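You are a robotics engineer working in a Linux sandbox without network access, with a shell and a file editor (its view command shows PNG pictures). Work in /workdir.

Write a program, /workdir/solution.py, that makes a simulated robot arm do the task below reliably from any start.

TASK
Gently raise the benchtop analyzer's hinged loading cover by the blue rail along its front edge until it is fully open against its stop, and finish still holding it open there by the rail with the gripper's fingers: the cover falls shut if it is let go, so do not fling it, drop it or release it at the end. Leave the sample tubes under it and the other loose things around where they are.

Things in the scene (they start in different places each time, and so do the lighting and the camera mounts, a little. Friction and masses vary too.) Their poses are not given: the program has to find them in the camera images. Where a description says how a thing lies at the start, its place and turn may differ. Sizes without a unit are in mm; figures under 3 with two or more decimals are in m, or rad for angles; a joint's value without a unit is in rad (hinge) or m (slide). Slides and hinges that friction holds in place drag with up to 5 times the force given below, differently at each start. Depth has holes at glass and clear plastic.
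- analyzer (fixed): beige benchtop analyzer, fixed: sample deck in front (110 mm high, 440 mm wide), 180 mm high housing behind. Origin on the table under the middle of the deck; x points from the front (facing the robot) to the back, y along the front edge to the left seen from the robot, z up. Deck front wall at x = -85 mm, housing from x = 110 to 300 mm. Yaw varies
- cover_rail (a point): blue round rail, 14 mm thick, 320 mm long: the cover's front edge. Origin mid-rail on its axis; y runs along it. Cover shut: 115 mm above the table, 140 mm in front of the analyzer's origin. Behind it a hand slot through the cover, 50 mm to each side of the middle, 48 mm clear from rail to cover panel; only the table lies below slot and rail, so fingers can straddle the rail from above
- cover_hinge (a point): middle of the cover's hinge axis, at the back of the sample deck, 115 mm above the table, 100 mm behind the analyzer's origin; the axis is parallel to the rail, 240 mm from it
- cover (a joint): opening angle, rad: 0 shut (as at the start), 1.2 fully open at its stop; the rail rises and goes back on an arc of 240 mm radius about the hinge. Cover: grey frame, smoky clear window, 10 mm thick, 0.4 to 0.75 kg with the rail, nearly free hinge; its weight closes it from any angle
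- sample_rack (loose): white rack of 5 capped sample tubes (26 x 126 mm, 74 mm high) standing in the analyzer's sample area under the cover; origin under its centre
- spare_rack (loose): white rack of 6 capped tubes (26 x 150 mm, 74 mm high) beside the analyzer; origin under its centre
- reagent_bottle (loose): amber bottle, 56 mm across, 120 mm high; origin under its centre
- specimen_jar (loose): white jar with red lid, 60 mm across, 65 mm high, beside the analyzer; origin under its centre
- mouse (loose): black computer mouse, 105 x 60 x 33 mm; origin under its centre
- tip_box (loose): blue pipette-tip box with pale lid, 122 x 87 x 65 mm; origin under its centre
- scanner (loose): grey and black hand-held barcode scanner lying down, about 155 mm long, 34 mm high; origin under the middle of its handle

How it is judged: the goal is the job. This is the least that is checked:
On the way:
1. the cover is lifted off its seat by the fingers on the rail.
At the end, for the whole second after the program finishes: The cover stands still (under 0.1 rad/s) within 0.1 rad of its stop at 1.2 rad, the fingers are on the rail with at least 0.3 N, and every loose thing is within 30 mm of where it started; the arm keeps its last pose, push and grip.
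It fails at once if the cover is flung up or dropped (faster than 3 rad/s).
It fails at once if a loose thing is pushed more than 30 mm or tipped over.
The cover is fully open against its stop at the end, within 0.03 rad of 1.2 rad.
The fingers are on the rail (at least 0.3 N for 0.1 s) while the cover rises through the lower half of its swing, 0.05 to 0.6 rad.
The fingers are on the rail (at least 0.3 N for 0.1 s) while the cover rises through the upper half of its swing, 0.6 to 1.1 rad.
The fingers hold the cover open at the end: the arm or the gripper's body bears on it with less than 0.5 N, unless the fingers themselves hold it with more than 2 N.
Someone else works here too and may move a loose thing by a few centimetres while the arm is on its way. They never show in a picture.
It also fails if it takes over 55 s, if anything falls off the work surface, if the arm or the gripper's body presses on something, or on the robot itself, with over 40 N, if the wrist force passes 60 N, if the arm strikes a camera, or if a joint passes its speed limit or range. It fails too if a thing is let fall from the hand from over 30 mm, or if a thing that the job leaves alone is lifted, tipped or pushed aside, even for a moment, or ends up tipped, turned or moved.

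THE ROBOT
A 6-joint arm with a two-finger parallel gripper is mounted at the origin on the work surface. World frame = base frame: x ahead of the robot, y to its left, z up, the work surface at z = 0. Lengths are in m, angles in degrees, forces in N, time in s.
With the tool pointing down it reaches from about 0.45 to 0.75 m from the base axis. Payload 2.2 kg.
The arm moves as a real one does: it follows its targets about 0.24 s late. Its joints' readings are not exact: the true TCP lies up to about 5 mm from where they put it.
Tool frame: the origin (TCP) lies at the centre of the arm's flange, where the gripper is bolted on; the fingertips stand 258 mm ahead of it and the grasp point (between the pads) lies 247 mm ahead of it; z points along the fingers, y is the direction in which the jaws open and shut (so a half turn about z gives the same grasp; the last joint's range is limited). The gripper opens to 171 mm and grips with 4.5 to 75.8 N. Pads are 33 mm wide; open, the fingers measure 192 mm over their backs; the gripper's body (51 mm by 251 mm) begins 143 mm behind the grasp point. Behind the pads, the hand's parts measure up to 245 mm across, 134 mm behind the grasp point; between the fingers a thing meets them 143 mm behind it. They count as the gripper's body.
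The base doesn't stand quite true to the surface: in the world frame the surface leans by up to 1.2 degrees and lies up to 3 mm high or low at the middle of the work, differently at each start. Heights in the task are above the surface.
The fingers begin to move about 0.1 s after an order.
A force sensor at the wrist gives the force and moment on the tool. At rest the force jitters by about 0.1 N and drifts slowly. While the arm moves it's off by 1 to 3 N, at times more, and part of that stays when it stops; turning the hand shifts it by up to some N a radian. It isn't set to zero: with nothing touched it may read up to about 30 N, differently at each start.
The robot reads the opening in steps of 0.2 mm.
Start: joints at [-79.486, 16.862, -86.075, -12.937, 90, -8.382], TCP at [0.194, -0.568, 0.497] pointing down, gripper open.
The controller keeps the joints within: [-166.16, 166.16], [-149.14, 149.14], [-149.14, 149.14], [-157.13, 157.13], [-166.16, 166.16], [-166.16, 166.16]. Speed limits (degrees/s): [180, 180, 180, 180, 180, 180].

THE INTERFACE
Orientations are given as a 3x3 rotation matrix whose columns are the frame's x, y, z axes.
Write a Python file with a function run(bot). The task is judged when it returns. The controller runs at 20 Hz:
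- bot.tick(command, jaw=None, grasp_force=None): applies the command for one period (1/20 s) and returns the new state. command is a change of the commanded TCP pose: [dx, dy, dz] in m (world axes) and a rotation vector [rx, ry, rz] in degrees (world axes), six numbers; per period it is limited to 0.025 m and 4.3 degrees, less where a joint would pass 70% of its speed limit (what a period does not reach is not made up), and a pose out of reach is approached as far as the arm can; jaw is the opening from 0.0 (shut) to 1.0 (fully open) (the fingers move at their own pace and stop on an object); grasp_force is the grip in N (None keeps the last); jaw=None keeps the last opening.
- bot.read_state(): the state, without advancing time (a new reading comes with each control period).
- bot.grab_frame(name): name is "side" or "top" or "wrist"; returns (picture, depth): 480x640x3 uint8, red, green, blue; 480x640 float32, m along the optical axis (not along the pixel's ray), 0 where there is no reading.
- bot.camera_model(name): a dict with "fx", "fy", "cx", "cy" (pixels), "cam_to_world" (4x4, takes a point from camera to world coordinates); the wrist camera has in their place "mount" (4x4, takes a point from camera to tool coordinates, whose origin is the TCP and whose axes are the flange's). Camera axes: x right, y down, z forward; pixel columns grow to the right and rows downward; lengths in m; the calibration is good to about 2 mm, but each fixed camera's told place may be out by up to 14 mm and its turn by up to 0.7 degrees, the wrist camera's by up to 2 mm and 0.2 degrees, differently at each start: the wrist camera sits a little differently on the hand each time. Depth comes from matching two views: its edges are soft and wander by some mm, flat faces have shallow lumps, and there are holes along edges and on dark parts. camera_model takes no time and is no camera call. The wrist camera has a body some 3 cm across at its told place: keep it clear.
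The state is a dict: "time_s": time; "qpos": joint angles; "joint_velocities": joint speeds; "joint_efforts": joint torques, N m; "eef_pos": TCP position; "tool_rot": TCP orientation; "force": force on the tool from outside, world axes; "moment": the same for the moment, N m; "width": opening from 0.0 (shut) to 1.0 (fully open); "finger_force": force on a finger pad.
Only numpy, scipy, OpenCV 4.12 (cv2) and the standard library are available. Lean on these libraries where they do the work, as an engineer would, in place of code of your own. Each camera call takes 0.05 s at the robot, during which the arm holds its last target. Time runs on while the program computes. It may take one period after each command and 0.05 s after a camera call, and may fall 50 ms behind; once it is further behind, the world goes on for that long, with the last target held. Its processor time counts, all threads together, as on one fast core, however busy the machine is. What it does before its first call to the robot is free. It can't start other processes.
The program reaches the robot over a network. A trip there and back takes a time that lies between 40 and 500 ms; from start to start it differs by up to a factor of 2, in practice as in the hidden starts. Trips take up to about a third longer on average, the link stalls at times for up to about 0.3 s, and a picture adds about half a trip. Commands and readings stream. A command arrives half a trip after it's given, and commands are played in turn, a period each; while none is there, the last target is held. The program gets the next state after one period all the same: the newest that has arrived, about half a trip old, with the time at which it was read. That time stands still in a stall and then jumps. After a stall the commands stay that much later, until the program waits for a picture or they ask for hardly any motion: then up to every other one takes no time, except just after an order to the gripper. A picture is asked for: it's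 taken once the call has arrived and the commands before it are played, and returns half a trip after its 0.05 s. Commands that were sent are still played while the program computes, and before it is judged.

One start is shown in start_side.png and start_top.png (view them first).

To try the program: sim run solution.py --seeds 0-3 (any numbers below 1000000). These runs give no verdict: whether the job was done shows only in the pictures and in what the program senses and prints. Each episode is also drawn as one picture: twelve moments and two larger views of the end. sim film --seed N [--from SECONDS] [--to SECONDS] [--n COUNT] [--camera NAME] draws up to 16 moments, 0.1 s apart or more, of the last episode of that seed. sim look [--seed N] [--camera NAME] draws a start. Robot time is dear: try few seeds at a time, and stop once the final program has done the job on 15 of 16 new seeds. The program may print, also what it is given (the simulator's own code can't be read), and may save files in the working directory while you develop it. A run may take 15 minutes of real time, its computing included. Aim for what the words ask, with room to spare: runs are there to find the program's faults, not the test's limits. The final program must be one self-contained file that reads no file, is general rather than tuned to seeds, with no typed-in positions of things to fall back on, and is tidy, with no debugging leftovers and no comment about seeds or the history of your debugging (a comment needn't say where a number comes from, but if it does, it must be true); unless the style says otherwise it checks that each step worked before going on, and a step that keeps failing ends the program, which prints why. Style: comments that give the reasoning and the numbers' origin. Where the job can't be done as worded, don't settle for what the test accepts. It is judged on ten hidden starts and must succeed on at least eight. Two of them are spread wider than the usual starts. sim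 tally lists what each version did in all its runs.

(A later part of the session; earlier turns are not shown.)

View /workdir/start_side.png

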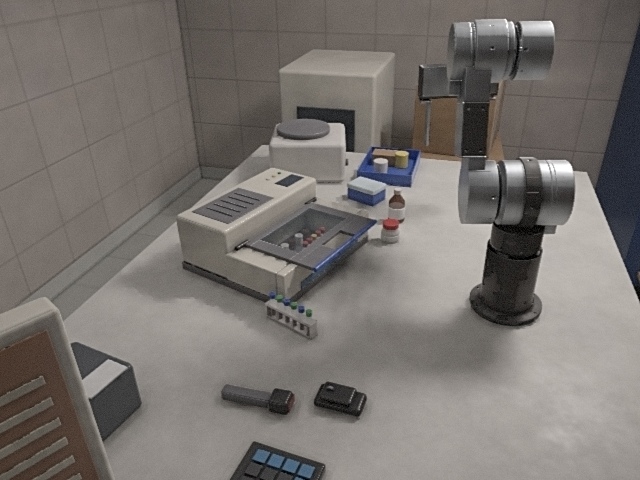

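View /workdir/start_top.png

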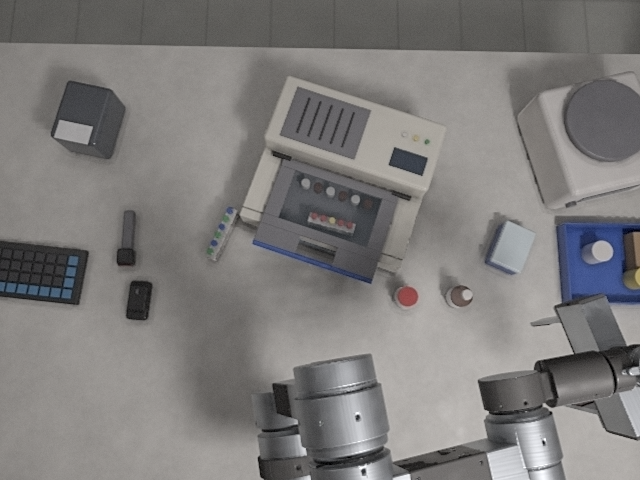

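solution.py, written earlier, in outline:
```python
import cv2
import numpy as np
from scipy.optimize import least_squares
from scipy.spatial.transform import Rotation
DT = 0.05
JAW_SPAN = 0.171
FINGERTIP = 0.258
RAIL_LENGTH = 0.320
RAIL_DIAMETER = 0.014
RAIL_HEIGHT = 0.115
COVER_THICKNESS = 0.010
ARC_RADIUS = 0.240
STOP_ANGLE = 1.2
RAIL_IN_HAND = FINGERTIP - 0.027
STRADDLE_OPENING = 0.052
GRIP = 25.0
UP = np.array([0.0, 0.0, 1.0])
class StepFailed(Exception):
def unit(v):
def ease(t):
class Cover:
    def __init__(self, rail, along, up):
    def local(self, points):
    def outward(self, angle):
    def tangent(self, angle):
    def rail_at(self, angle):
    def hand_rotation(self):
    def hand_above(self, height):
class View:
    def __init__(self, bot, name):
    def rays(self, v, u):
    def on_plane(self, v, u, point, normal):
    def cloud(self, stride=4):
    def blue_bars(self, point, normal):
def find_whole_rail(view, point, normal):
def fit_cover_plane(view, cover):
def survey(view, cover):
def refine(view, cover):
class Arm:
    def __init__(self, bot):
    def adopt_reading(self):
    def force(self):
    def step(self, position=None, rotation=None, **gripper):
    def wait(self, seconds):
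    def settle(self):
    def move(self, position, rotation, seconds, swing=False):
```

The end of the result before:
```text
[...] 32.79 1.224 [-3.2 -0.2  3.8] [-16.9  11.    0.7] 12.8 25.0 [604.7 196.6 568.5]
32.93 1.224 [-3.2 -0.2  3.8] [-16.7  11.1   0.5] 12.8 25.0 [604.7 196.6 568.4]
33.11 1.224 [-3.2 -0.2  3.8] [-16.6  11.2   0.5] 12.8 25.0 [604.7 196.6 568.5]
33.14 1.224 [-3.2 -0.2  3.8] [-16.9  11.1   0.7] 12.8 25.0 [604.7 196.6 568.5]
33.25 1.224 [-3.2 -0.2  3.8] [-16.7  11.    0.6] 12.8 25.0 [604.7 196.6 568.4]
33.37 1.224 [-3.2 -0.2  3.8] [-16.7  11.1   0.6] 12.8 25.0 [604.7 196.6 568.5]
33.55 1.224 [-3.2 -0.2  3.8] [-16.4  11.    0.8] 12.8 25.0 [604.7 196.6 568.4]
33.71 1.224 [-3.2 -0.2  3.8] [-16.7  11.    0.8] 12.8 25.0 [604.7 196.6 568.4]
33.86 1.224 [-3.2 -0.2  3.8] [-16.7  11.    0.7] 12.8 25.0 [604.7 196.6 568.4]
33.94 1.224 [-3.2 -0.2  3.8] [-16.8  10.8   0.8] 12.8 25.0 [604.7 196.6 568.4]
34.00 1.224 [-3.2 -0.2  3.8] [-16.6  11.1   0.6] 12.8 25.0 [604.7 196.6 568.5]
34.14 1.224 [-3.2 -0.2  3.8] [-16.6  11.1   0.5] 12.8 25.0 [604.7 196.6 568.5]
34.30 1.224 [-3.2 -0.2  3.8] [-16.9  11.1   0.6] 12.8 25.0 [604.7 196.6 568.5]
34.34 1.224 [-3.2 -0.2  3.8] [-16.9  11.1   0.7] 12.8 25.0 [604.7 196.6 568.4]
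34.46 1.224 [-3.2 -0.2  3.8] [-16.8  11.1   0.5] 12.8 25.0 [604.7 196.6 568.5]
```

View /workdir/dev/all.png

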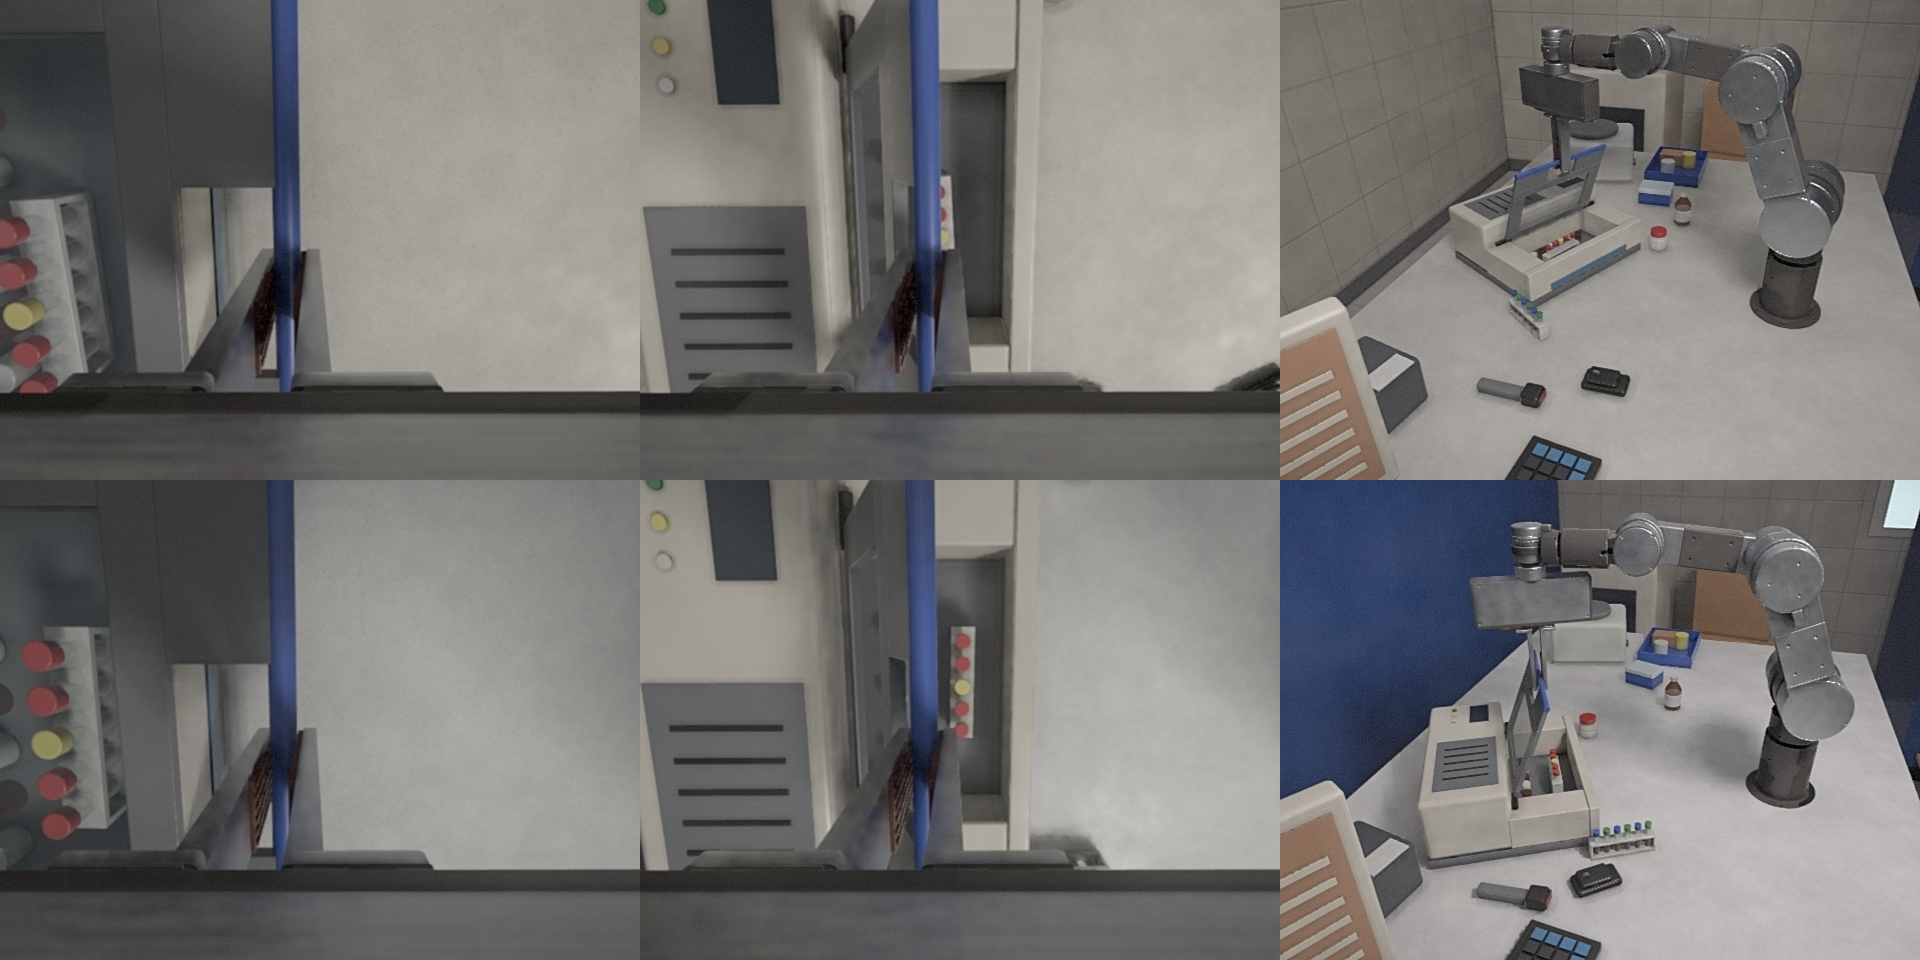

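```bash
cd /workdir; cat > solution.py <<'E'
"""Raise the analyzer's cover by its blue rail and hold it against its stop.

1. A fixed camera finds the rail roughly; the wrist camera then measures it twice,
   from high up (both ends, hence the middle) and from close by (line and height).
2. The hand, pointing down, puts one finger through the slot and pinches the rail.
3. The hand carries the rail along its arc without turning. The round rail turns
   between the pads instead, which keeps the open pose within reach and leaves the
   force sensor's zero (it shifts when the hand turns) as it is.
4. The stop is found by touch, and the program ends pressing lightly against it.

Units are m, rad, N and s unless stated otherwise.
"""
import cv2
import numpy as np
from scipy.optimize import least_squares
from scipy.spatial.transform import Rotation

# From the task's description.
DT = 0.05
JAW_SPAN = 0.171
FINGERTIP = 0.258
RAIL_LENGTH = 0.320
RAIL_DIAMETER = 0.014
RAIL_HEIGHT = 0.115
COVER_THICKNESS = 0.010
ARC_RADIUS = 0.240
STOP_ANGLE = 1.2
UP = np.array([0.0, 0.0, 1.0])

# The rail sits 27 mm behind the fingertips. It can roll 7 mm * 1.2 rad = 8 mm along
# the pads as it turns, and the tips still stay well short of the panel, 55 mm away.
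TIP_OVERLAP = 0.027
RAIL_IN_HAND = FINGERTIP - TIP_OVERLAP
# The slot spans 7 to 55 mm behind the rail's axis and a finger is (192 - 171) / 2 mm
# thick, so this opening leaves the rear finger some 19 mm of room on either side.
STRADDLE_OPENING = 0.052

# Heights of the hand above its grasping pose.
SURVEY_HEIGHT = 0.28  # the wrist camera is 0.5 m above the rail and sees both ends
CLOSE_HEIGHT = 0.07   # the open fingers are some 40 mm above the cover
ENTRY_HEIGHT = 0.045  # the fingertips are 11 mm above the top of the rail

SOFT_GRIP = 8.0  # for closing, so that a rail slightly off centre is not struck hard
GRIP = 25.0      # the rail bears about 4 N at most; two pads hold that at friction 0.1

# Hand against cover measures up to about 10 N/mm, and a force is answered up to 1 s
# late (link, stalls, the arm's lag). Yielding at 0.1 mm/s per N gives a loop gain of
# at most 1/s, below the pi/2 per s at which a 1 s delay makes such a loop oscillate.
YIELD_RATE = 1e-4
FORCE_LIMIT = 35.0  # give up well before the 60 N the wrist may bear
BUMP_FORCE = 10.0   # on the way down; well above the moving sensor's 1 to 3 N error

LIFT_SPEED = 0.18   # rad/s, against the 3 rad/s that count as flinging
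CREEP_SPEED = 0.01  # rad/s = 2.4 mm/s, so the delay overruns the stop by about 2 mm
# The stop is sought this far to either side of its nominal angle: 12 mm at the rail,
# which covers the arm's 5 mm and the wrist camera's 2 to 3 mm of error.
STOP_WINDOW = 0.05
# Pushes on the stop, over and above the cover's weight. The least one exceeds the
# sensor's usual error, so that it means real contact.
PUSH_MIN, PUSH_AIM, PUSH_MAX = 4.0, 6.5, 9.0


class StepFailed(Exception):
    """A step's check did not pass; the message says why."""


def retry(what, action, options):
    """Return action(option) for the first option with which it does not fail."""
    for option in options:
        try:
            return action(option)
        except StepFailed as failure:
            print(f"{what}: {failure}")
    raise StepFailed(f"{what} failed {len(options)} times")


def unit(vector):
    return vector / np.linalg.norm(vector)


# ---------------------------------------------------------------- geometry

class Cover:
    """The shut cover: its rail's middle and its axes back (to the hinge), along, up."""

    def __init__(self, rail, along, up):
        along = unit(along - up * (along @ up))
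        back = np.cross(along, up)
        sign = np.sign(back[:2] @ rail[:2])  # the analyzer's front faces the robot
        self.rail, self.back, self.along, self.up = rail, sign * back, sign * along, up
        # The jaws shut across the rail. Of the two ways round, this one is the
        # nearer to the start pose for a rail that faces the robot.
        self.hand_rotation = Rotation.from_matrix(np.c_[-self.along, -self.back, -up])

    def local(self, points):
        return (points - self.rail) @ np.c_[self.back, self.along, self.up]

    def tangent(self, angle):
        """The direction in which the rail moves as the cover opens."""
        return np.sin(angle) * self.back + np.cos(angle) * self.up

    def hand_on_arc(self, angle):
        """The TCP position that holds the rail at this opening angle."""
        travel = (1 - np.cos(angle)) * self.back + np.sin(angle) * self.up
        return self.rail + ARC_RADIUS * travel + RAIL_IN_HAND * self.up

    def hand_above(self, height):
        return self.hand_on_arc(0.0) + height * self.up


# ---------------------------------------------------------------- seeing

class View:
    """One picture with its depth and camera pose. The arm must be at rest."""

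    def __init__(self, bot, name):
        self.picture, self.depth = bot.grab_frame(name)
        self.model = bot.camera_model(name)
        if name == "wrist":
            state = bot.read_state()
            tool = np.eye(4)
            tool[:3, :3], tool[:3, 3] = state["tool_rot"], state["eef_pos"]
            pose = tool @ self.model["mount"]
        else:
            pose = np.asarray(self.model["cam_to_world"])
        self.rotation, self.origin = pose[:3, :3], pose[:3, 3]

    def rays(self, rows, columns):
        """World directions through pixels, scaled to unit depth."""
        m = self.model
        x, y = (columns - m["cx"]) / m["fx"], (rows - m["cy"]) / m["fy"]
        return np.c_[x, y, np.ones_like(x)] @ self.rotation.T

    def cloud(self, stride=4):
        """World points of every 4th row and column: plenty, and quick to process."""
        rows, columns = (stride * i for i in np.nonzero(self.depth[::stride, ::stride] > 0))
        return self.origin + self.rays(rows, columns) * self.depth[rows, columns][:, None]

    def blue_bars(self, point, normal):
        """Yield middle, direction and length of thin blue things in the given plane.

        Depth is unreliable on the thin rail, so its pixels are cast on to the plane.
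        """
        rgb = cv2.GaussianBlur(self.picture, (3, 3), 0).astype(np.float32)
        # Dividing by brightness cancels shadows (the 20 calms noise in black parts);
        # the median, mostly the grey bench, cancels the tint of the light.
        blueness = (rgb[..., 2] - rgb[..., 0]) / (rgb.sum(axis=2) + 20)
        blueness -= np.median(blueness[::8, ::8])
        # The rail measures about 0.18 and grey about 0; the other levels allow for
        # stronger or paler colours.
        for level in (0.12, 0.16, 0.08):
            mask = cv2.morphologyEx((blueness > level).astype(np.uint8), cv2.MORPH_CLOSE,
                                    np.ones((5, 5), np.uint8))  # bridges highlights
            _, labels, stats, _ = cv2.connectedComponentsWithStats(mask)
            # The rail covers from about 400 pixels (top camera) to 7000 (close view).
            areas = stats[:, cv2.CC_STAT_AREA]
            for label in np.flatnonzero((areas > 150) & (areas < 12000)):
                rays = self.rays(*np.nonzero(labels == label))
                reach = (point - self.origin) @ normal / (rays @ normal)
                points = self.origin + rays * reach[:, None]
                mean = points.mean(axis=0)
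                along, across, _ = np.linalg.svd(points - mean, full_matrices=False)[2]
                s = (points - mean) @ along
                # A strip's standard deviation is 0.29 of its width; allow 0.5.
                if np.std((points - mean) @ across) < 0.5 * RAIL_DIAMETER:
                    yield mean + along * (s.min() + s.max()) / 2, along, np.ptp(s)


def find_whole_rail(view, point=RAIL_HEIGHT * UP, normal=UP):
    """Tell the rail from other blue things (tray, keys, tip box) by its length."""
    for middle, along, length in view.blue_bars(point, normal):
        if abs(length - RAIL_LENGTH) < 0.1 * RAIL_LENGTH:
            return Cover(middle, along, normal)
    raise StepFailed("no blue bar of the rail's size is in the picture")


def fit_cover_plane(view, cover):
    """Return a point and the normal of the plane through the rail's and hinge's axes.

    It is fitted to the cover's top face, so it takes in the bench's lean and height.
    """
    p = cover.local(view.cloud())
    # Inside the cover's outline, and within the fixed cameras' error of its height.
    p = p[(p[:, 0] > 0.02) & (p[:, 0] < 0.2) & (abs(p[:, 1]) < 0.15) & (abs(p[:, 2]) < 0.03)]
    if len(p) < 300:
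        raise StepFailed("the cover's frame is not seen behind the rail")
    design = np.c_[p[:, :2], np.ones(len(p))]
    # A robust loss with a 1 mm scale ignores soft edges and the deck, 10 mm lower.
    fit = least_squares(lambda c: design @ c - p[:, 2], [0, 0, np.median(p[:, 2])],
                        loss="cauchy", f_scale=0.001)
    slope_back, slope_along, top = fit.x
    normal = unit(cover.up - slope_back * cover.back - slope_along * cover.along)
    if normal @ UP < np.cos(np.radians(4)):  # the bench leans by 1.2 degrees at most
        raise StepFailed("the cover does not look level")
    return cover.rail + (top - COVER_THICKNESS / 2) * cover.up, normal


def survey(view, rough):
    return find_whole_rail(view, *fit_cover_plane(view, rough))


def refine(view, cover):
    """Correct the rail's line from close by; the middle along it is the survey's."""
    point, normal = fit_cover_plane(view, cover)
    for middle, along, length in view.blue_bars(point, normal):
        rail = middle + along * ((cover.rail - middle) @ along)
        if length > RAIL_LENGTH / 3 and np.linalg.norm(rail - cover.rail) < RAIL_DIAMETER:
            refined = Cover(rail, along, normal)
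            check_finger_room(view, refined)
            return refined
    raise StepFailed("the close view does not show the rail where the survey put it")


def check_finger_room(view, cover):
    """The two columns the fingers will enter, plus 6 to 8 mm all round, must be empty."""
    back, along, up = cover.local(view.cloud()).T
    inside = ((abs(back) > 0.020) & (abs(back) < 0.043) & (abs(along) < 0.024)
              & (up > -TIP_OVERLAP - 0.008) & (up < 0.02))
    if inside.sum() > 25:  # a blocked column holds some 150 points; allow for strays
        raise StepFailed("something is in the fingers' way beside the rail")


# ---------------------------------------------------------------- moving

class Arm:
    """Turns absolute targets into the controller's relative commands."""

    def __init__(self, bot):
        self.bot = bot
        self.force_zero = np.zeros(3)
        self.adopt_reading()

    def adopt_reading(self):
        """Take the resting arm's pose as the controller's target.

        Before its first move the arm rests up to about 1 cm off its target, and after
        a move it rests on it, so this is repeated before the precise moves.
        """
        self.state = self.bot.read_state()
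        self.position = np.array(self.state["eef_pos"])
        self.rotation = Rotation.from_matrix(self.state["tool_rot"])

    @property
    def force(self):
        return self.state["force"] - self.force_zero

    @property
    def opening(self):
        return self.state["width"] * JAW_SPAN

    def step(self, position=None, rotation=None, **gripper):
        position = self.position if position is None else position
        rotation = self.rotation if rotation is None else rotation
        turn = (rotation * self.rotation.inv()).as_rotvec(degrees=True)
        self.state = self.bot.tick(np.r_[position - self.position, turn], **gripper)
        self.position, self.rotation = position, rotation

    def wait_until(self, condition, complaint, timeout=3.0):
        """Hold until four fresh readings in a row pass; a stalled link repeats old ones."""
        passed, time = 0, self.state["time_s"]
        for _ in range(round(timeout / DT)):
            self.step()
            if self.state["time_s"] > time:
                time = self.state["time_s"]
                passed = passed + 1 if condition() else 0
            if passed == 4:
                return
        raise StepFailed(complaint)

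    def zero_force(self):
        readings = []
        for _ in range(6):
            self.step()
            readings.append(self.state["force"])
        self.force_zero = np.mean(readings, axis=0)

    def move(self, position, rotation, seconds, round_base=False, guarded=False):
        """Move smoothly and come to rest; a guarded move fails on contact."""
        start, first = self.position, self.rotation
        turn = (rotation * first.inv()).as_rotvec()

        def check_contact():
            if guarded and np.linalg.norm(self.force) > BUMP_FORCE:
                raise StepFailed("the hand bumped into something")

        def arrived():
            check_contact()
            # Joint speeds jitter by 0.3 degrees/s at rest; 15 mm allows for the
            # offset described in adopt_reading.
            return (np.abs(self.state["joint_velocities"]).max() < 0.7
                    and np.linalg.norm(self.state["eef_pos"] - position) < 0.015)

        for t in np.linspace(0, 1, round(seconds / DT) + 1)[1:]:
            share = t * t * (3 - 2 * t)  # starts and ends at zero speed
            target = start + share * (position - start)
            if round_base:  # a spiral, since the chord would pass too near the base
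                a, b = complex(*start[:2]), complex(*position[:2])
                xy = a * (b / a) ** share
                target[:2] = xy.real, xy.imag
            self.step(target, Rotation.from_rotvec(share * turn) * first)
            check_contact()
        self.wait_until(arrived, "the arm does not come to rest at its target")

    def holds_rail(self):
        return abs(self.opening - RAIL_DIAMETER) < 0.004 and self.state["finger_force"] > 2.0


class Swing:
    """Carries the gripped rail along its arc.

    The hinge admits only one direction of motion. Force across it comes from an error
    in the measured arc, so the path is shifted slowly the way that force points.
    """

    def __init__(self, arm, cover):
        self.arm, self.cover = arm, cover
        self.angle = 0.0
        self.shift = np.zeros(3)

    def step(self, speed):
        """Advance one period at this rad/s; return the force that resists opening."""
        arm = self.arm
        if not arm.holds_rail():
            raise StepFailed(f"the rail left the fingers at {self.angle:.2f} rad")
        if np.linalg.norm(arm.force) > FORCE_LIMIT:
            raise StepFailed(f"the cover jams at {self.angle:.2f} rad")
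        tangent = self.cover.tangent(self.angle)
        across = arm.force - tangent * (arm.force @ tangent)
        # The first 2 N are left alone: they may be sensor error, and chasing them
        # would make the arm hunt to and fro in its joints' play.
        excess = max(0.0, np.linalg.norm(across) - 2.0)
        if excess:
            self.shift += YIELD_RATE * DT * excess * unit(across)
        self.angle += speed * DT
        arm.step(self.cover.hand_on_arc(self.angle) + self.shift)
        return -arm.force @ tangent


# ---------------------------------------------------------------- the steps

def grasp_rail(bot, arm, surveyed):
    """Look closely, straddle the rail and pinch it; return the refined cover."""
    arm.move(surveyed.hand_above(CLOSE_HEIGHT), surveyed.hand_rotation, 2.0)
    cover = retry("close look", lambda name: refine(View(bot, name), surveyed), ["wrist"] * 2)
    arm.adopt_reading()

    arm.step(jaw=STRADDLE_OPENING / JAW_SPAN, grasp_force=SOFT_GRIP)
    arm.move(cover.hand_above(ENTRY_HEIGHT), cover.hand_rotation, 0.8)
    arm.wait_until(lambda: abs(arm.opening - STRADDLE_OPENING) < 0.002,
                   "the fingers do not narrow to fit the slot")
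    arm.zero_force()
    try:
        arm.move(cover.hand_above(0.0), cover.hand_rotation, 1.8, guarded=True)
        arm.zero_force()
        arm.step(jaw=0.0)
        arm.wait_until(arm.holds_rail, "the fingers did not close on the rail")
    except StepFailed:
        # The cover is still on its seat, so letting go and backing out is safe.
        arm.step(jaw=STRADDLE_OPENING / JAW_SPAN)
        arm.move(cover.hand_above(CLOSE_HEIGHT), cover.hand_rotation, 1.5)
        arm.step(jaw=1.0)
        raise
    arm.step(grasp_force=GRIP)
    return cover


def lift(swing):
    """Raise the cover to just short of its stop; return the force its weight takes there."""
    for _ in range(round(1.0 / DT)):  # let the grip build and the hand centre on the rail
        swing.step(0.0)
    goal = STOP_ANGLE - STOP_WINDOW
    loads = []
    while swing.angle < goal:
        # Speed grows with the angle and falls with what is left, each with a time
        # constant of 0.7 s, so that the cover is neither jerked nor run into the stop.
        ramp = min(swing.angle + 0.02, goal - swing.angle) / 0.7
        loads.append(swing.step(min(LIFT_SPEED, CREEP_SPEED + ramp)))
    # Taken over the last, slow second, this includes the sensor's drift so far.
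    return np.median(loads[-round(1.0 / DT):])


def press_on_stop(swing, weight):
    """Creep to the stop, then trim the push until it stays in its band for 1.5 s."""
    push, steady = 0.0, 0
    for _ in range(round(20.0 / DT)):  # creeping across the whole window takes 10 s
        if swing.angle > STOP_ANGLE + 1.5 * STOP_WINDOW:
            raise StepFailed("no stop was felt where the cover should be fully open")
        if push < PUSH_MIN / 2:
            speed = CREEP_SPEED
        else:
            speed = YIELD_RATE * (PUSH_AIM - push) / ARC_RADIUS
        push += 0.5 * (swing.step(speed) - weight - push)  # light smoothing of jitter
        steady = steady + 1 if PUSH_MIN < push < PUSH_MAX else 0
        if steady * DT >= 1.5:
            break
    else:
        raise StepFailed("the push against the stop does not settle")
    if swing.angle < STOP_ANGLE - STOP_WINDOW:
        raise StepFailed(f"the cover is blocked short of its stop, at {swing.angle:.2f} rad")
    return push


def open_cover(bot):
    arm = Arm(bot)
    rough = retry("finding the rail", lambda name: find_whole_rail(View(bot, name)),
                  ["top", "top", "side"])
    # The fingertips start 0.24 m up and rise from there, clear of everything loose.
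    arm.move(rough.hand_above(SURVEY_HEIGHT), rough.hand_rotation, 3.5, round_base=True)
    surveyed = retry("survey", lambda name: survey(View(bot, name), rough), ["wrist"] * 3)
    arm.adopt_reading()
    cover = retry("grasp", lambda _: grasp_rail(bot, arm, surveyed), range(2))

    swing = Swing(arm, cover)
    push = press_on_stop(swing, lift(swing))
    print(f"Holding the cover against its stop with {push:.1f} N "
          f"(arc angle {swing.angle:.3f} rad, jaws {arm.opening * 1000:.1f} mm apart).")


def run(bot):
    try:
        open_cover(bot)
    except StepFailed as failure:
        # The arm keeps its pose and grip, so a raised cover is not dropped.
        print(f"Stopped: {failure}")
E
cat > dev/wrap.py <<'E'

import pickle
class W:
    def __init__(s,b): s.b=b;s.log=[];s.pics=[];s.notes=[]
    def tick(s,c,**k):
        st=s.b.tick(c,**k);s.log.append((np.array(c),k,st));return st
    def read_state(s): return s.b.read_state()
    def camera_model(s,n): return s.b.camera_model(n)
    def grab_frame(s,n):
        f=s.b.grab_frame(n);s.pics.append((n,f,s.b.camera_model(n),s.b.read_state()));return f
_st=Swing.step
def _step(self,sp):
    r=_st(self,sp);f=self.arm.force;c=self.cover;t=c.tangent(self.angle)
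    self.arm.bot.cov=(c.rail,c.along,c.up)
    self.arm.bot.notes.append((self.arm.state,(self.angle,self.shift.copy(),-r,f@np.cross(t,c.along),f@c.along)));return r
Swing.step=_step
_run=run
def run(bot):
    w=W(bot);w.cov=None
    try: _run(w)
    finally:
        for i in range(30): w.tick(np.zeros(6))
        w.grab_frame('wrist');w.grab_frame('side')
        n='/workdir/dev/s_%d.pkl'%int(abs(w.log[0][2]['force'][0])*1e4)
        pickle.dump((w.log,w.pics,w.notes,w.cov),open(n,'wb'));print(n)
E
cat > dev/off.py <<'E'
import sys,glob,pickle;sys.path.insert(0,'.')
from solution import *
class B:
    def __init__(s,d):s.d=d
    def grab_frame(s,n):return s.d[n][:2]
    def camera_model(s,n):return s.d[n][2]
for f in sorted(glob.glob('dev/p_*.pkl')):
    for n in('top','side'):
        try:c=find_whole_rail(View(B(pickle.load(open(f,'rb'))),n));print(n,c.rail,c.back)
        except StepFailed as e:print(n,e)
E
python3 dev/off.py
cat solution.py dev/wrap.py > dev/try.py; sim run dev/try.py --seeds 2-5
```

```text
top [0.50563595 0.03257019 0.115     ] [ 0.87692921 -0.48061957 -0.        ]
side [0.49158949 0.05632802 0.115     ] [ 0.88244608 -0.47041356  0.        ]
top [ 0.46281725 -0.00664786  0.115     ] [ 0.98515258  0.17168108 -0.        ]
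side [0.46183277 0.01694574 0.115     ] [ 0.98476568  0.17388659 -0.        ]
top [ 0.4401407  -0.03396864  0.115     ] [ 0.97281129 -0.23159922 -0.        ]
side [ 0.44710718 -0.02605516  0.115     ] [ 0.97380298 -0.22739342  0.        ]
top [0.45308798 0.13573848 0.115     ] [ 0.88547235  0.46469206 -0.        ]
side [0.45494105 0.12499205 0.115     ] [ 0.88346029  0.46850605 -0.        ]
seed 2: ran (35.61 s, 0.19 s of it while the program computed)
  peaks (forces smoothed over 0.04 s; joint_speed as a share of its limit): {'wrist_N': 19.38, 'joint_speed': 0.18}
  printed:
    Holding the cover against its stop with 4.6 N (arc angle 1.205 rad, jaws 12.8 mm apart).
    /workdir/dev/s_3903.pkl
seed 3: ran (34.53 s, 0.14 s of it while the program computed)
  peaks (forces smoothed over 0.04 s; joint_speed as a share of its limit): {'wrist_N': 21.58, 'joint_speed': 0.23}
  printed:
    Holding the cover against its stop with 5.5 N (arc angle 1.207 rad, jaws 12.8 mm apart).
    /workdir/dev/s_53964.pkl
seed 4: ran (34.34 s, 0.35 s of it while the program computed)
  peaks (forces smoothed over 0.04 s; joint_speed as a share of its limit): {'wrist_N': 15.58, 'joint_speed': 0.27}
  printed:
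    Holding the cover against its stop with 5.3 N (arc angle 1.215 rad, jaws 12.8 mm apart).
    /workdir/dev/s_139521.pkl
seed 5: ran (35.57 s, 0.12 s of it while the program computed)
  peaks (forces smoothed over 0.04 s; joint_speed as a share of its limit): {'wrist_N': 17.76, 'joint_speed': 0.21}
  printed:
    Holding the cover against its stop with 6.9 N (arc angle 1.208 rad, jaws 12.8 mm apart).
    /workdir/dev/s_30487.pkl
seed 2 drawn, picture: /workdir/pics/film_12_2.png
seed 3 drawn, picture: /workdir/pics/film_12_3.png
seed 4 drawn, picture: /workdir/pics/film_12_4.png
seed 5 drawn, picture: /workdir/pics/film_12_5.png
4 run
```

```bash
cd /workdir; cat > dev/chk.py <<'E'
import sys,pickle;sys.path.insert(0,'.')
from solution import *
np.set_printoptions(precision=1,suppress=True,linewidth=170)
class B:
    def __init__(s,p):s.p=p
    def grab_frame(s,n):return s.p[1]
    def camera_model(s,n):return s.p[2]
    def read_state(s):return s.p[3]
ims=[];plots=[]
for f in sys.argv[1:]:
    log,pics,notes,cov=pickle.load(open(f,'rb'));c=Cover(*cov)
    v=View(B(pics[-2]),'wrist');P=v.cloud(1);p=c.local(P)
    x=.24-p[:,0];z=p[:,2];r=np.hypot(x,z);d=z*np.cos(1.2)-x*np.sin(1.2)
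    m=(r>.04)&(r<.21)&(abs(d-.005)<.012)&(abs(p[:,1])<.15)
    fit=least_squares(lambda k:k[0]+k[1]*(r[m]-.12)+k[2]*p[m,1]-d[m],[0,0,0],loss='cauchy',f_scale=.001).x
    s=pics[-2][3];t=(P-s['eef_pos'])@s['tool_rot']
    mm=(abs(t[:,1])<.004)&(t[:,0]>.03)&(t[:,0]<.1)&(t[:,2]<.27)&(t[:,2]>.19)
    A=np.array([a[2:] for _,a in notes]);ang=np.array([a[0] for _,a in notes])
    w=np.median(A[(ang>1.13)&(ang<1.15),0]);z0=notes[-1][0]['force']
    fin=A[-1,0]+(log[-1][2]['force']-z0)@c.tangent(1.2)
    print(f,'rail',c.rail[:2]*1e3,'yaw %.0f'%np.degrees(np.arctan2(c.back[1],c.back[0])),'angle(slope) %.3f (pos) %.3f'%(1.2+fit[1],1.2+(fit[0]-.005)/.12),'rail to tip %.1f'%(258-7-1e3*np.median(t[mm,2])),'weight %.1f push+1.5s %.1f'%(-w,w-fin),'shift',notes[-1][1][1]*1e3,'q3',np.array([min(l[2]['qpos'][2] for l in log),max(l[2]['qpos'][2] for l in log)]),'t %.1f'%notes[-1][0]['time_s'])
    im=np.full((240,640,3),255,'u1');cv2.line(im,(0,120),(640,120),(0,0,0))
    for y in(-20,-10,10,20):cv2.line(im,(0,120+y*5),(640,120+y*5),(200,200,200))
    for j,col in enumerate([(0,0,255),(0,150,0),(255,0,0)]):cv2.polylines(im,[np.c_[np.arange(len(A))*1.3,120-A[:,j]*5].astype('i4')],False,col)
    ims.append(np.hstack([im,cv2.resize(pics[-1][1][0][:,:,::-1],(320,240))]))
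if len(ims)%2:ims.append(ims[0]*0)
cv2.imwrite('dev/all.png',np.vstack([np.hstack(ims[i:i+2]) for i in range(0,len(ims),2)]))
E
python3 dev/chk.py $(ls -tr dev/s_*.pkl)
```

View /workdir/dev/all.png

View /workdir/pics/film_12_3.png

```text
dev/s_3903.pkl rail [448.6  -3. ] yaw 10 angle(slope) 1.199 (pos) 1.195 rail to tip 25.3 weight 3.3 push+1.5s 4.8 shift [1.1 2.3 2. ] q3 [-134.4  -72.3] t 32.1
dev/s_53964.pkl rail [438.7 -15.8] yaw -13 angle(slope) 1.198 (pos) 1.199 rail to tip 23.6 weight 3.3 push+1.5s 4.3 shift [0.3 2.  3.6] q3 [-138.   -77.7] t 30.8
dev/s_139521.pkl rail [556.   87.7] yaw -16 angle(slope) 1.200 (pos) 1.197 rail to tip 21.9 weight 3.9 push+1.5s 5.3 shift [-1.   0.2  5.8] q3 [-109.1  -30.2] t 30.8
dev/s_30487.pkl rail [474.3  19. ] yaw 1 angle(slope) 1.198 (pos) 1.202 rail to tip 24.2 weight 3.8 push+1.5s 5.4 shift [0.4 1.5 4. ] q3 [-129.1  -64.2] t 31.9
```

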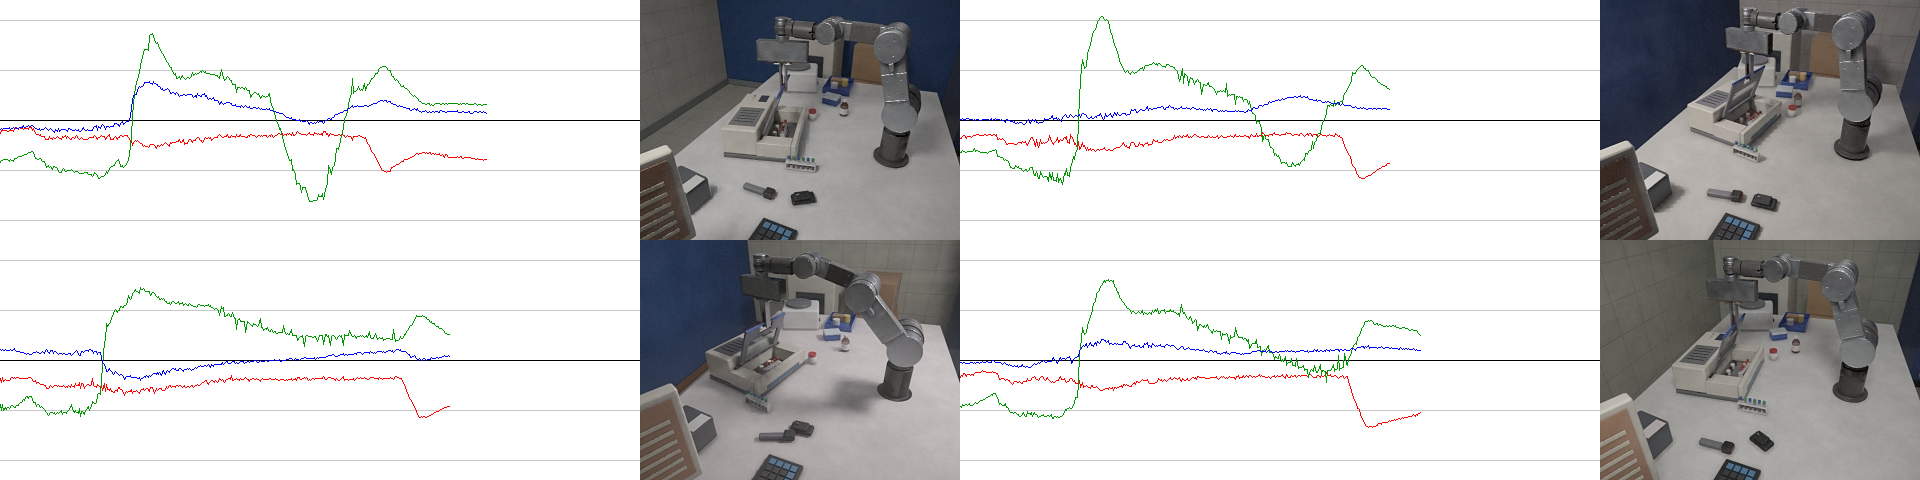

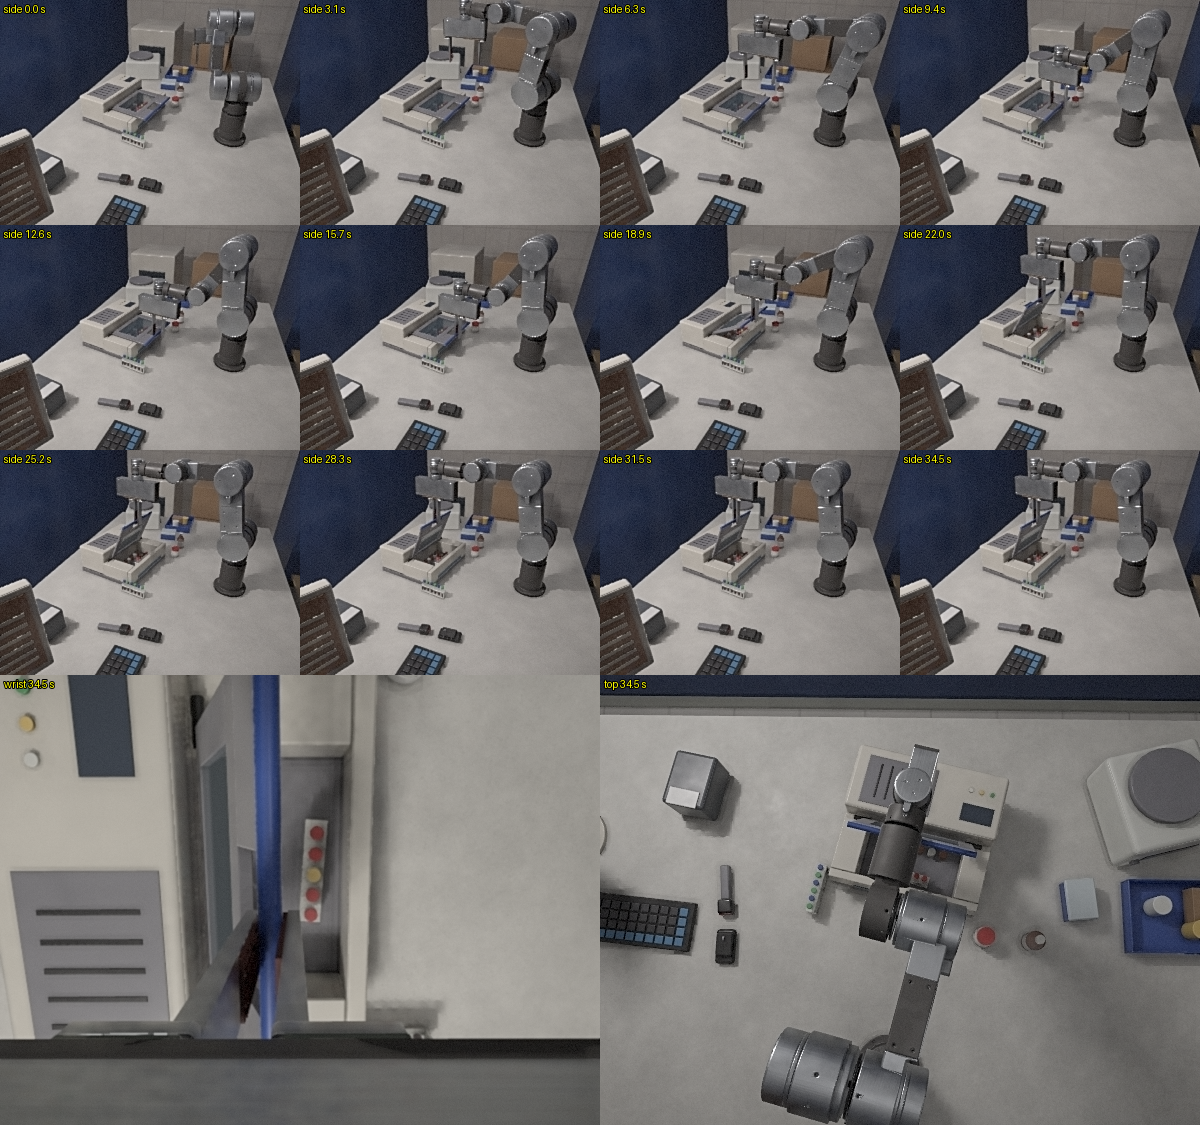

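```bash
cd /workdir; cat > dev/ik.py <<'E'
import numpy as np
d1,a2,a3,d4,d5,d6=.3192,.3147,.2872,.0874,.2224,.0591
def q3(p,z):
    w=p-d6*z;q1=np.arctan2(w[1],w[0])-np.arcsin(d4/np.hypot(*w[:2]));n=np.array([-np.sin(q1),np.cos(q1),0])
    e=np.cross(z,n);e/=np.linalg.norm(e);c=w-d5*e-d4*n-[0,0,d1]
    k=(c@c-a2**2-a3**2)/(2*a2*a3);return np.degrees(np.arccos(k)) if abs(k)<1 else -1
for r in(.36,.38,.40,.42,.45,.52,.56,.58,.6,.62,.65):
    o=[]
    for use in(0,1):
      for yaw in(-40,0,40):
        b=np.array([np.cos(np.radians(yaw)),np.sin(np.radians(yaw)),0]);u=np.array([0,0,1.])
        l=use*np.radians(np.interp(r,[.38,.45,.52,.62],[-10,0,0,15]));z=-u*np.cos(l)+b*np.sin(l)
        f=lambda a:q3(np.array([r,0,.115])+.24*((1-np.cos(a))*b+np.sin(a)*u)-.231*z,z)
        o.append('%4.0f/%3.0f'%(f(0),f(1.25)))
    print(r,*o)
E
python3 dev/ik.py
```

```text
0.36  151/ 94  151/ 89  151/ 94  140/ 78  138/ 70  141/ 79
0.38  147/ 90  147/ 85  147/ 90  137/ 74  134/ 65  138/ 75
0.4  144/ 87  144/ 81  144/ 87  136/ 74  134/ 66  137/ 75
0.42  140/ 83  140/ 76  140/ 83  136/ 75  134/ 67  136/ 76
0.45  134/ 76  134/ 69  134/ 76  134/ 76  134/ 69  134/ 76
0.52  120/ 57  120/ 46  120/ 57  120/ 57  120/ 46  120/ 57
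0.56  111/ 42  111/ 25  111/ 42  117/ 57  119/ 48  117/ 57
0.58  106/ 32  106/ -1  106/ 32  115/ 57  118/ 49  115/ 56
0.6  102/ 17  102/ -1  102/ 17  113/ 57  117/ 49  113/ 56
0.62   97/ -1   97/ -1   97/ -1  111/ 56  115/ 49  111/ 55
0.65   89/ -1   89/ -1   89/ -1  104/ 43  108/ 35  104/ 42
```

```bash
cd /workdir; python3 - <<'E'
s=open('solution.py').read()
def rep(a,b):
    global s
    assert s.count(a)==1,a
    s=s.replace(a,b)
rep('''SOFT_GRIP = 8.0 ''','''# By link lengths fitted to the arm's readings, an upright hand can follow the whole arc
# if the shut rail is 0.38 to 0.57 m from the base axis; beyond that the elbow is folded
# to its limit or straight. Towards either end the hand therefore leans about the rail
# (positive: flange towards the robot).
LEAN_AT_DISTANCE = ([0.38, 0.43, 0.53, 0.63], np.radians([-6, 0, 0, 12]))

SOFT_GRIP = 8.0 ''')
rep('''        # The jaws shut across''','''        lean = np.interp(np.hypot(*rail[:2]), *LEAN_AT_DISTANCE)
        self.approach = np.sin(lean) * self.back - np.cos(lean) * up
        # The jaws shut across''')
rep('''        self.hand_rotation = Rotation.from_matrix(np.c_[-self.along, -self.back, -up])
''','''        self.hand_rotation = Rotation.from_matrix(
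            np.c_[-self.along, np.cross(self.along, self.approach), self.approach])
''')
rep("+ RAIL_IN_HAND * self.up","- RAIL_IN_HAND * self.approach")
rep("self.hand_on_arc(0.0) + height * self.up","self.hand_on_arc(0.0) - height * self.approach")
rep("# Heights of the hand above its grasping pose.","# Heights of the hand above its grasping pose, along the fingers.")
rep('''    back, along, up = cover.local(view.cloud()).T
    inside = ((abs(back) > 0.020) & (abs(back) < 0.043) & (abs(along) < 0.024)
              & (up > -TIP_OVERLAP - 0.008) & (up < 0.02))
''','''    along, across, deep = cover.hand_rotation.inv().apply(view.cloud() - cover.rail).T
    inside = ((abs(across) > 0.021) & (abs(across) < 0.041) & (abs(along) < 0.021)
              & (deep > -0.02) & (deep < TIP_OVERLAP + 0.005))
''')
rep("plus 6 to 8 mm all round","plus about 5 mm all round")
rep("a blocked column holds some 150 points","a blocked column holds over 100 points")
rep("FORCE_LIMIT = 35.0  # give up well before","FORCE_LIMIT = 45.0  # give up before")
rep("LIFT_SPEED = 0.18 ","LIFT_SPEED = 0.14 ")
rep('''        self.angle += speed * DT
''','''        # Where it binds, slow down so that the shift can catch up.
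        self.angle += speed * DT * np.interp(excess, [6.0, 16.0], [1.0, 0.4])
''')
rep("2. The hand, pointing down, puts one finger through the slot and pinches the rail.","2. From above, the hand puts one finger through the slot and pinches the rail.")
open('solution.py','w').write(s)
E
rm dev/s_*; (cat solution.py dev/wrap.py; echo 'LEAN_AT_DISTANCE=([0,1],np.radians([12,12]))') > dev/try_far.py;  (cat solution.py dev/wrap.py; echo 'LEAN_AT_DISTANCE=([0,1],np.radians([-6,-6]))') > dev/try_near.py
sim run dev/try_far.py --seeds 4; sim run dev/try_near.py --seeds 3;python3 dev/chk.py $(ls -tr dev/s_*.pkl)
```

View /workdir/dev/all.png

```text
seed 4: ran (38.43 s)
  peaks (forces smoothed over 0.04 s; joint_speed as a share of its limit): {'wrist_N': 17.39, 'joint_speed': 0.28}
  printed:
    Holding the cover against its stop with 4.5 N (arc angle 1.219 rad, jaws 12.8 mm apart).
    /workdir/dev/s_141701.pkl
seed 4 drawn, picture: /workdir/pics/film_13_4.png
1 run
seed 3: ran (37.04 s)
  peaks (forces smoothed over 0.04 s; joint_speed as a share of its limit): {'wrist_N': 14.09, 'joint_speed': 0.23}
  printed:
    Holding the cover against its stop with 5.6 N (arc angle 1.213 rad, jaws 12.8 mm apart).
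    /workdir/dev/s_53964.pkl
seed 3 drawn, picture: /workdir/pics/film_14_3.png
1 run
dev/s_141701.pkl rail [556.9  87. ] yaw -16 angle(slope) 1.205 (pos) 1.199 rail to tip 21.2 weight 4.0 push+1.5s 3.2 shift [-3.9  1.2  6.9] q3 [-122.5  -64.8] t 35.0
dev/s_53964.pkl rail [438.4 -15.7] yaw -13 angle(slope) 1.198 (pos) 1.201 rail to tip 23.2 weight 3.5 push+1.5s 4.8 shift [0.  2.  4.1] q3 [-130.2  -64.7] t 33.4
```

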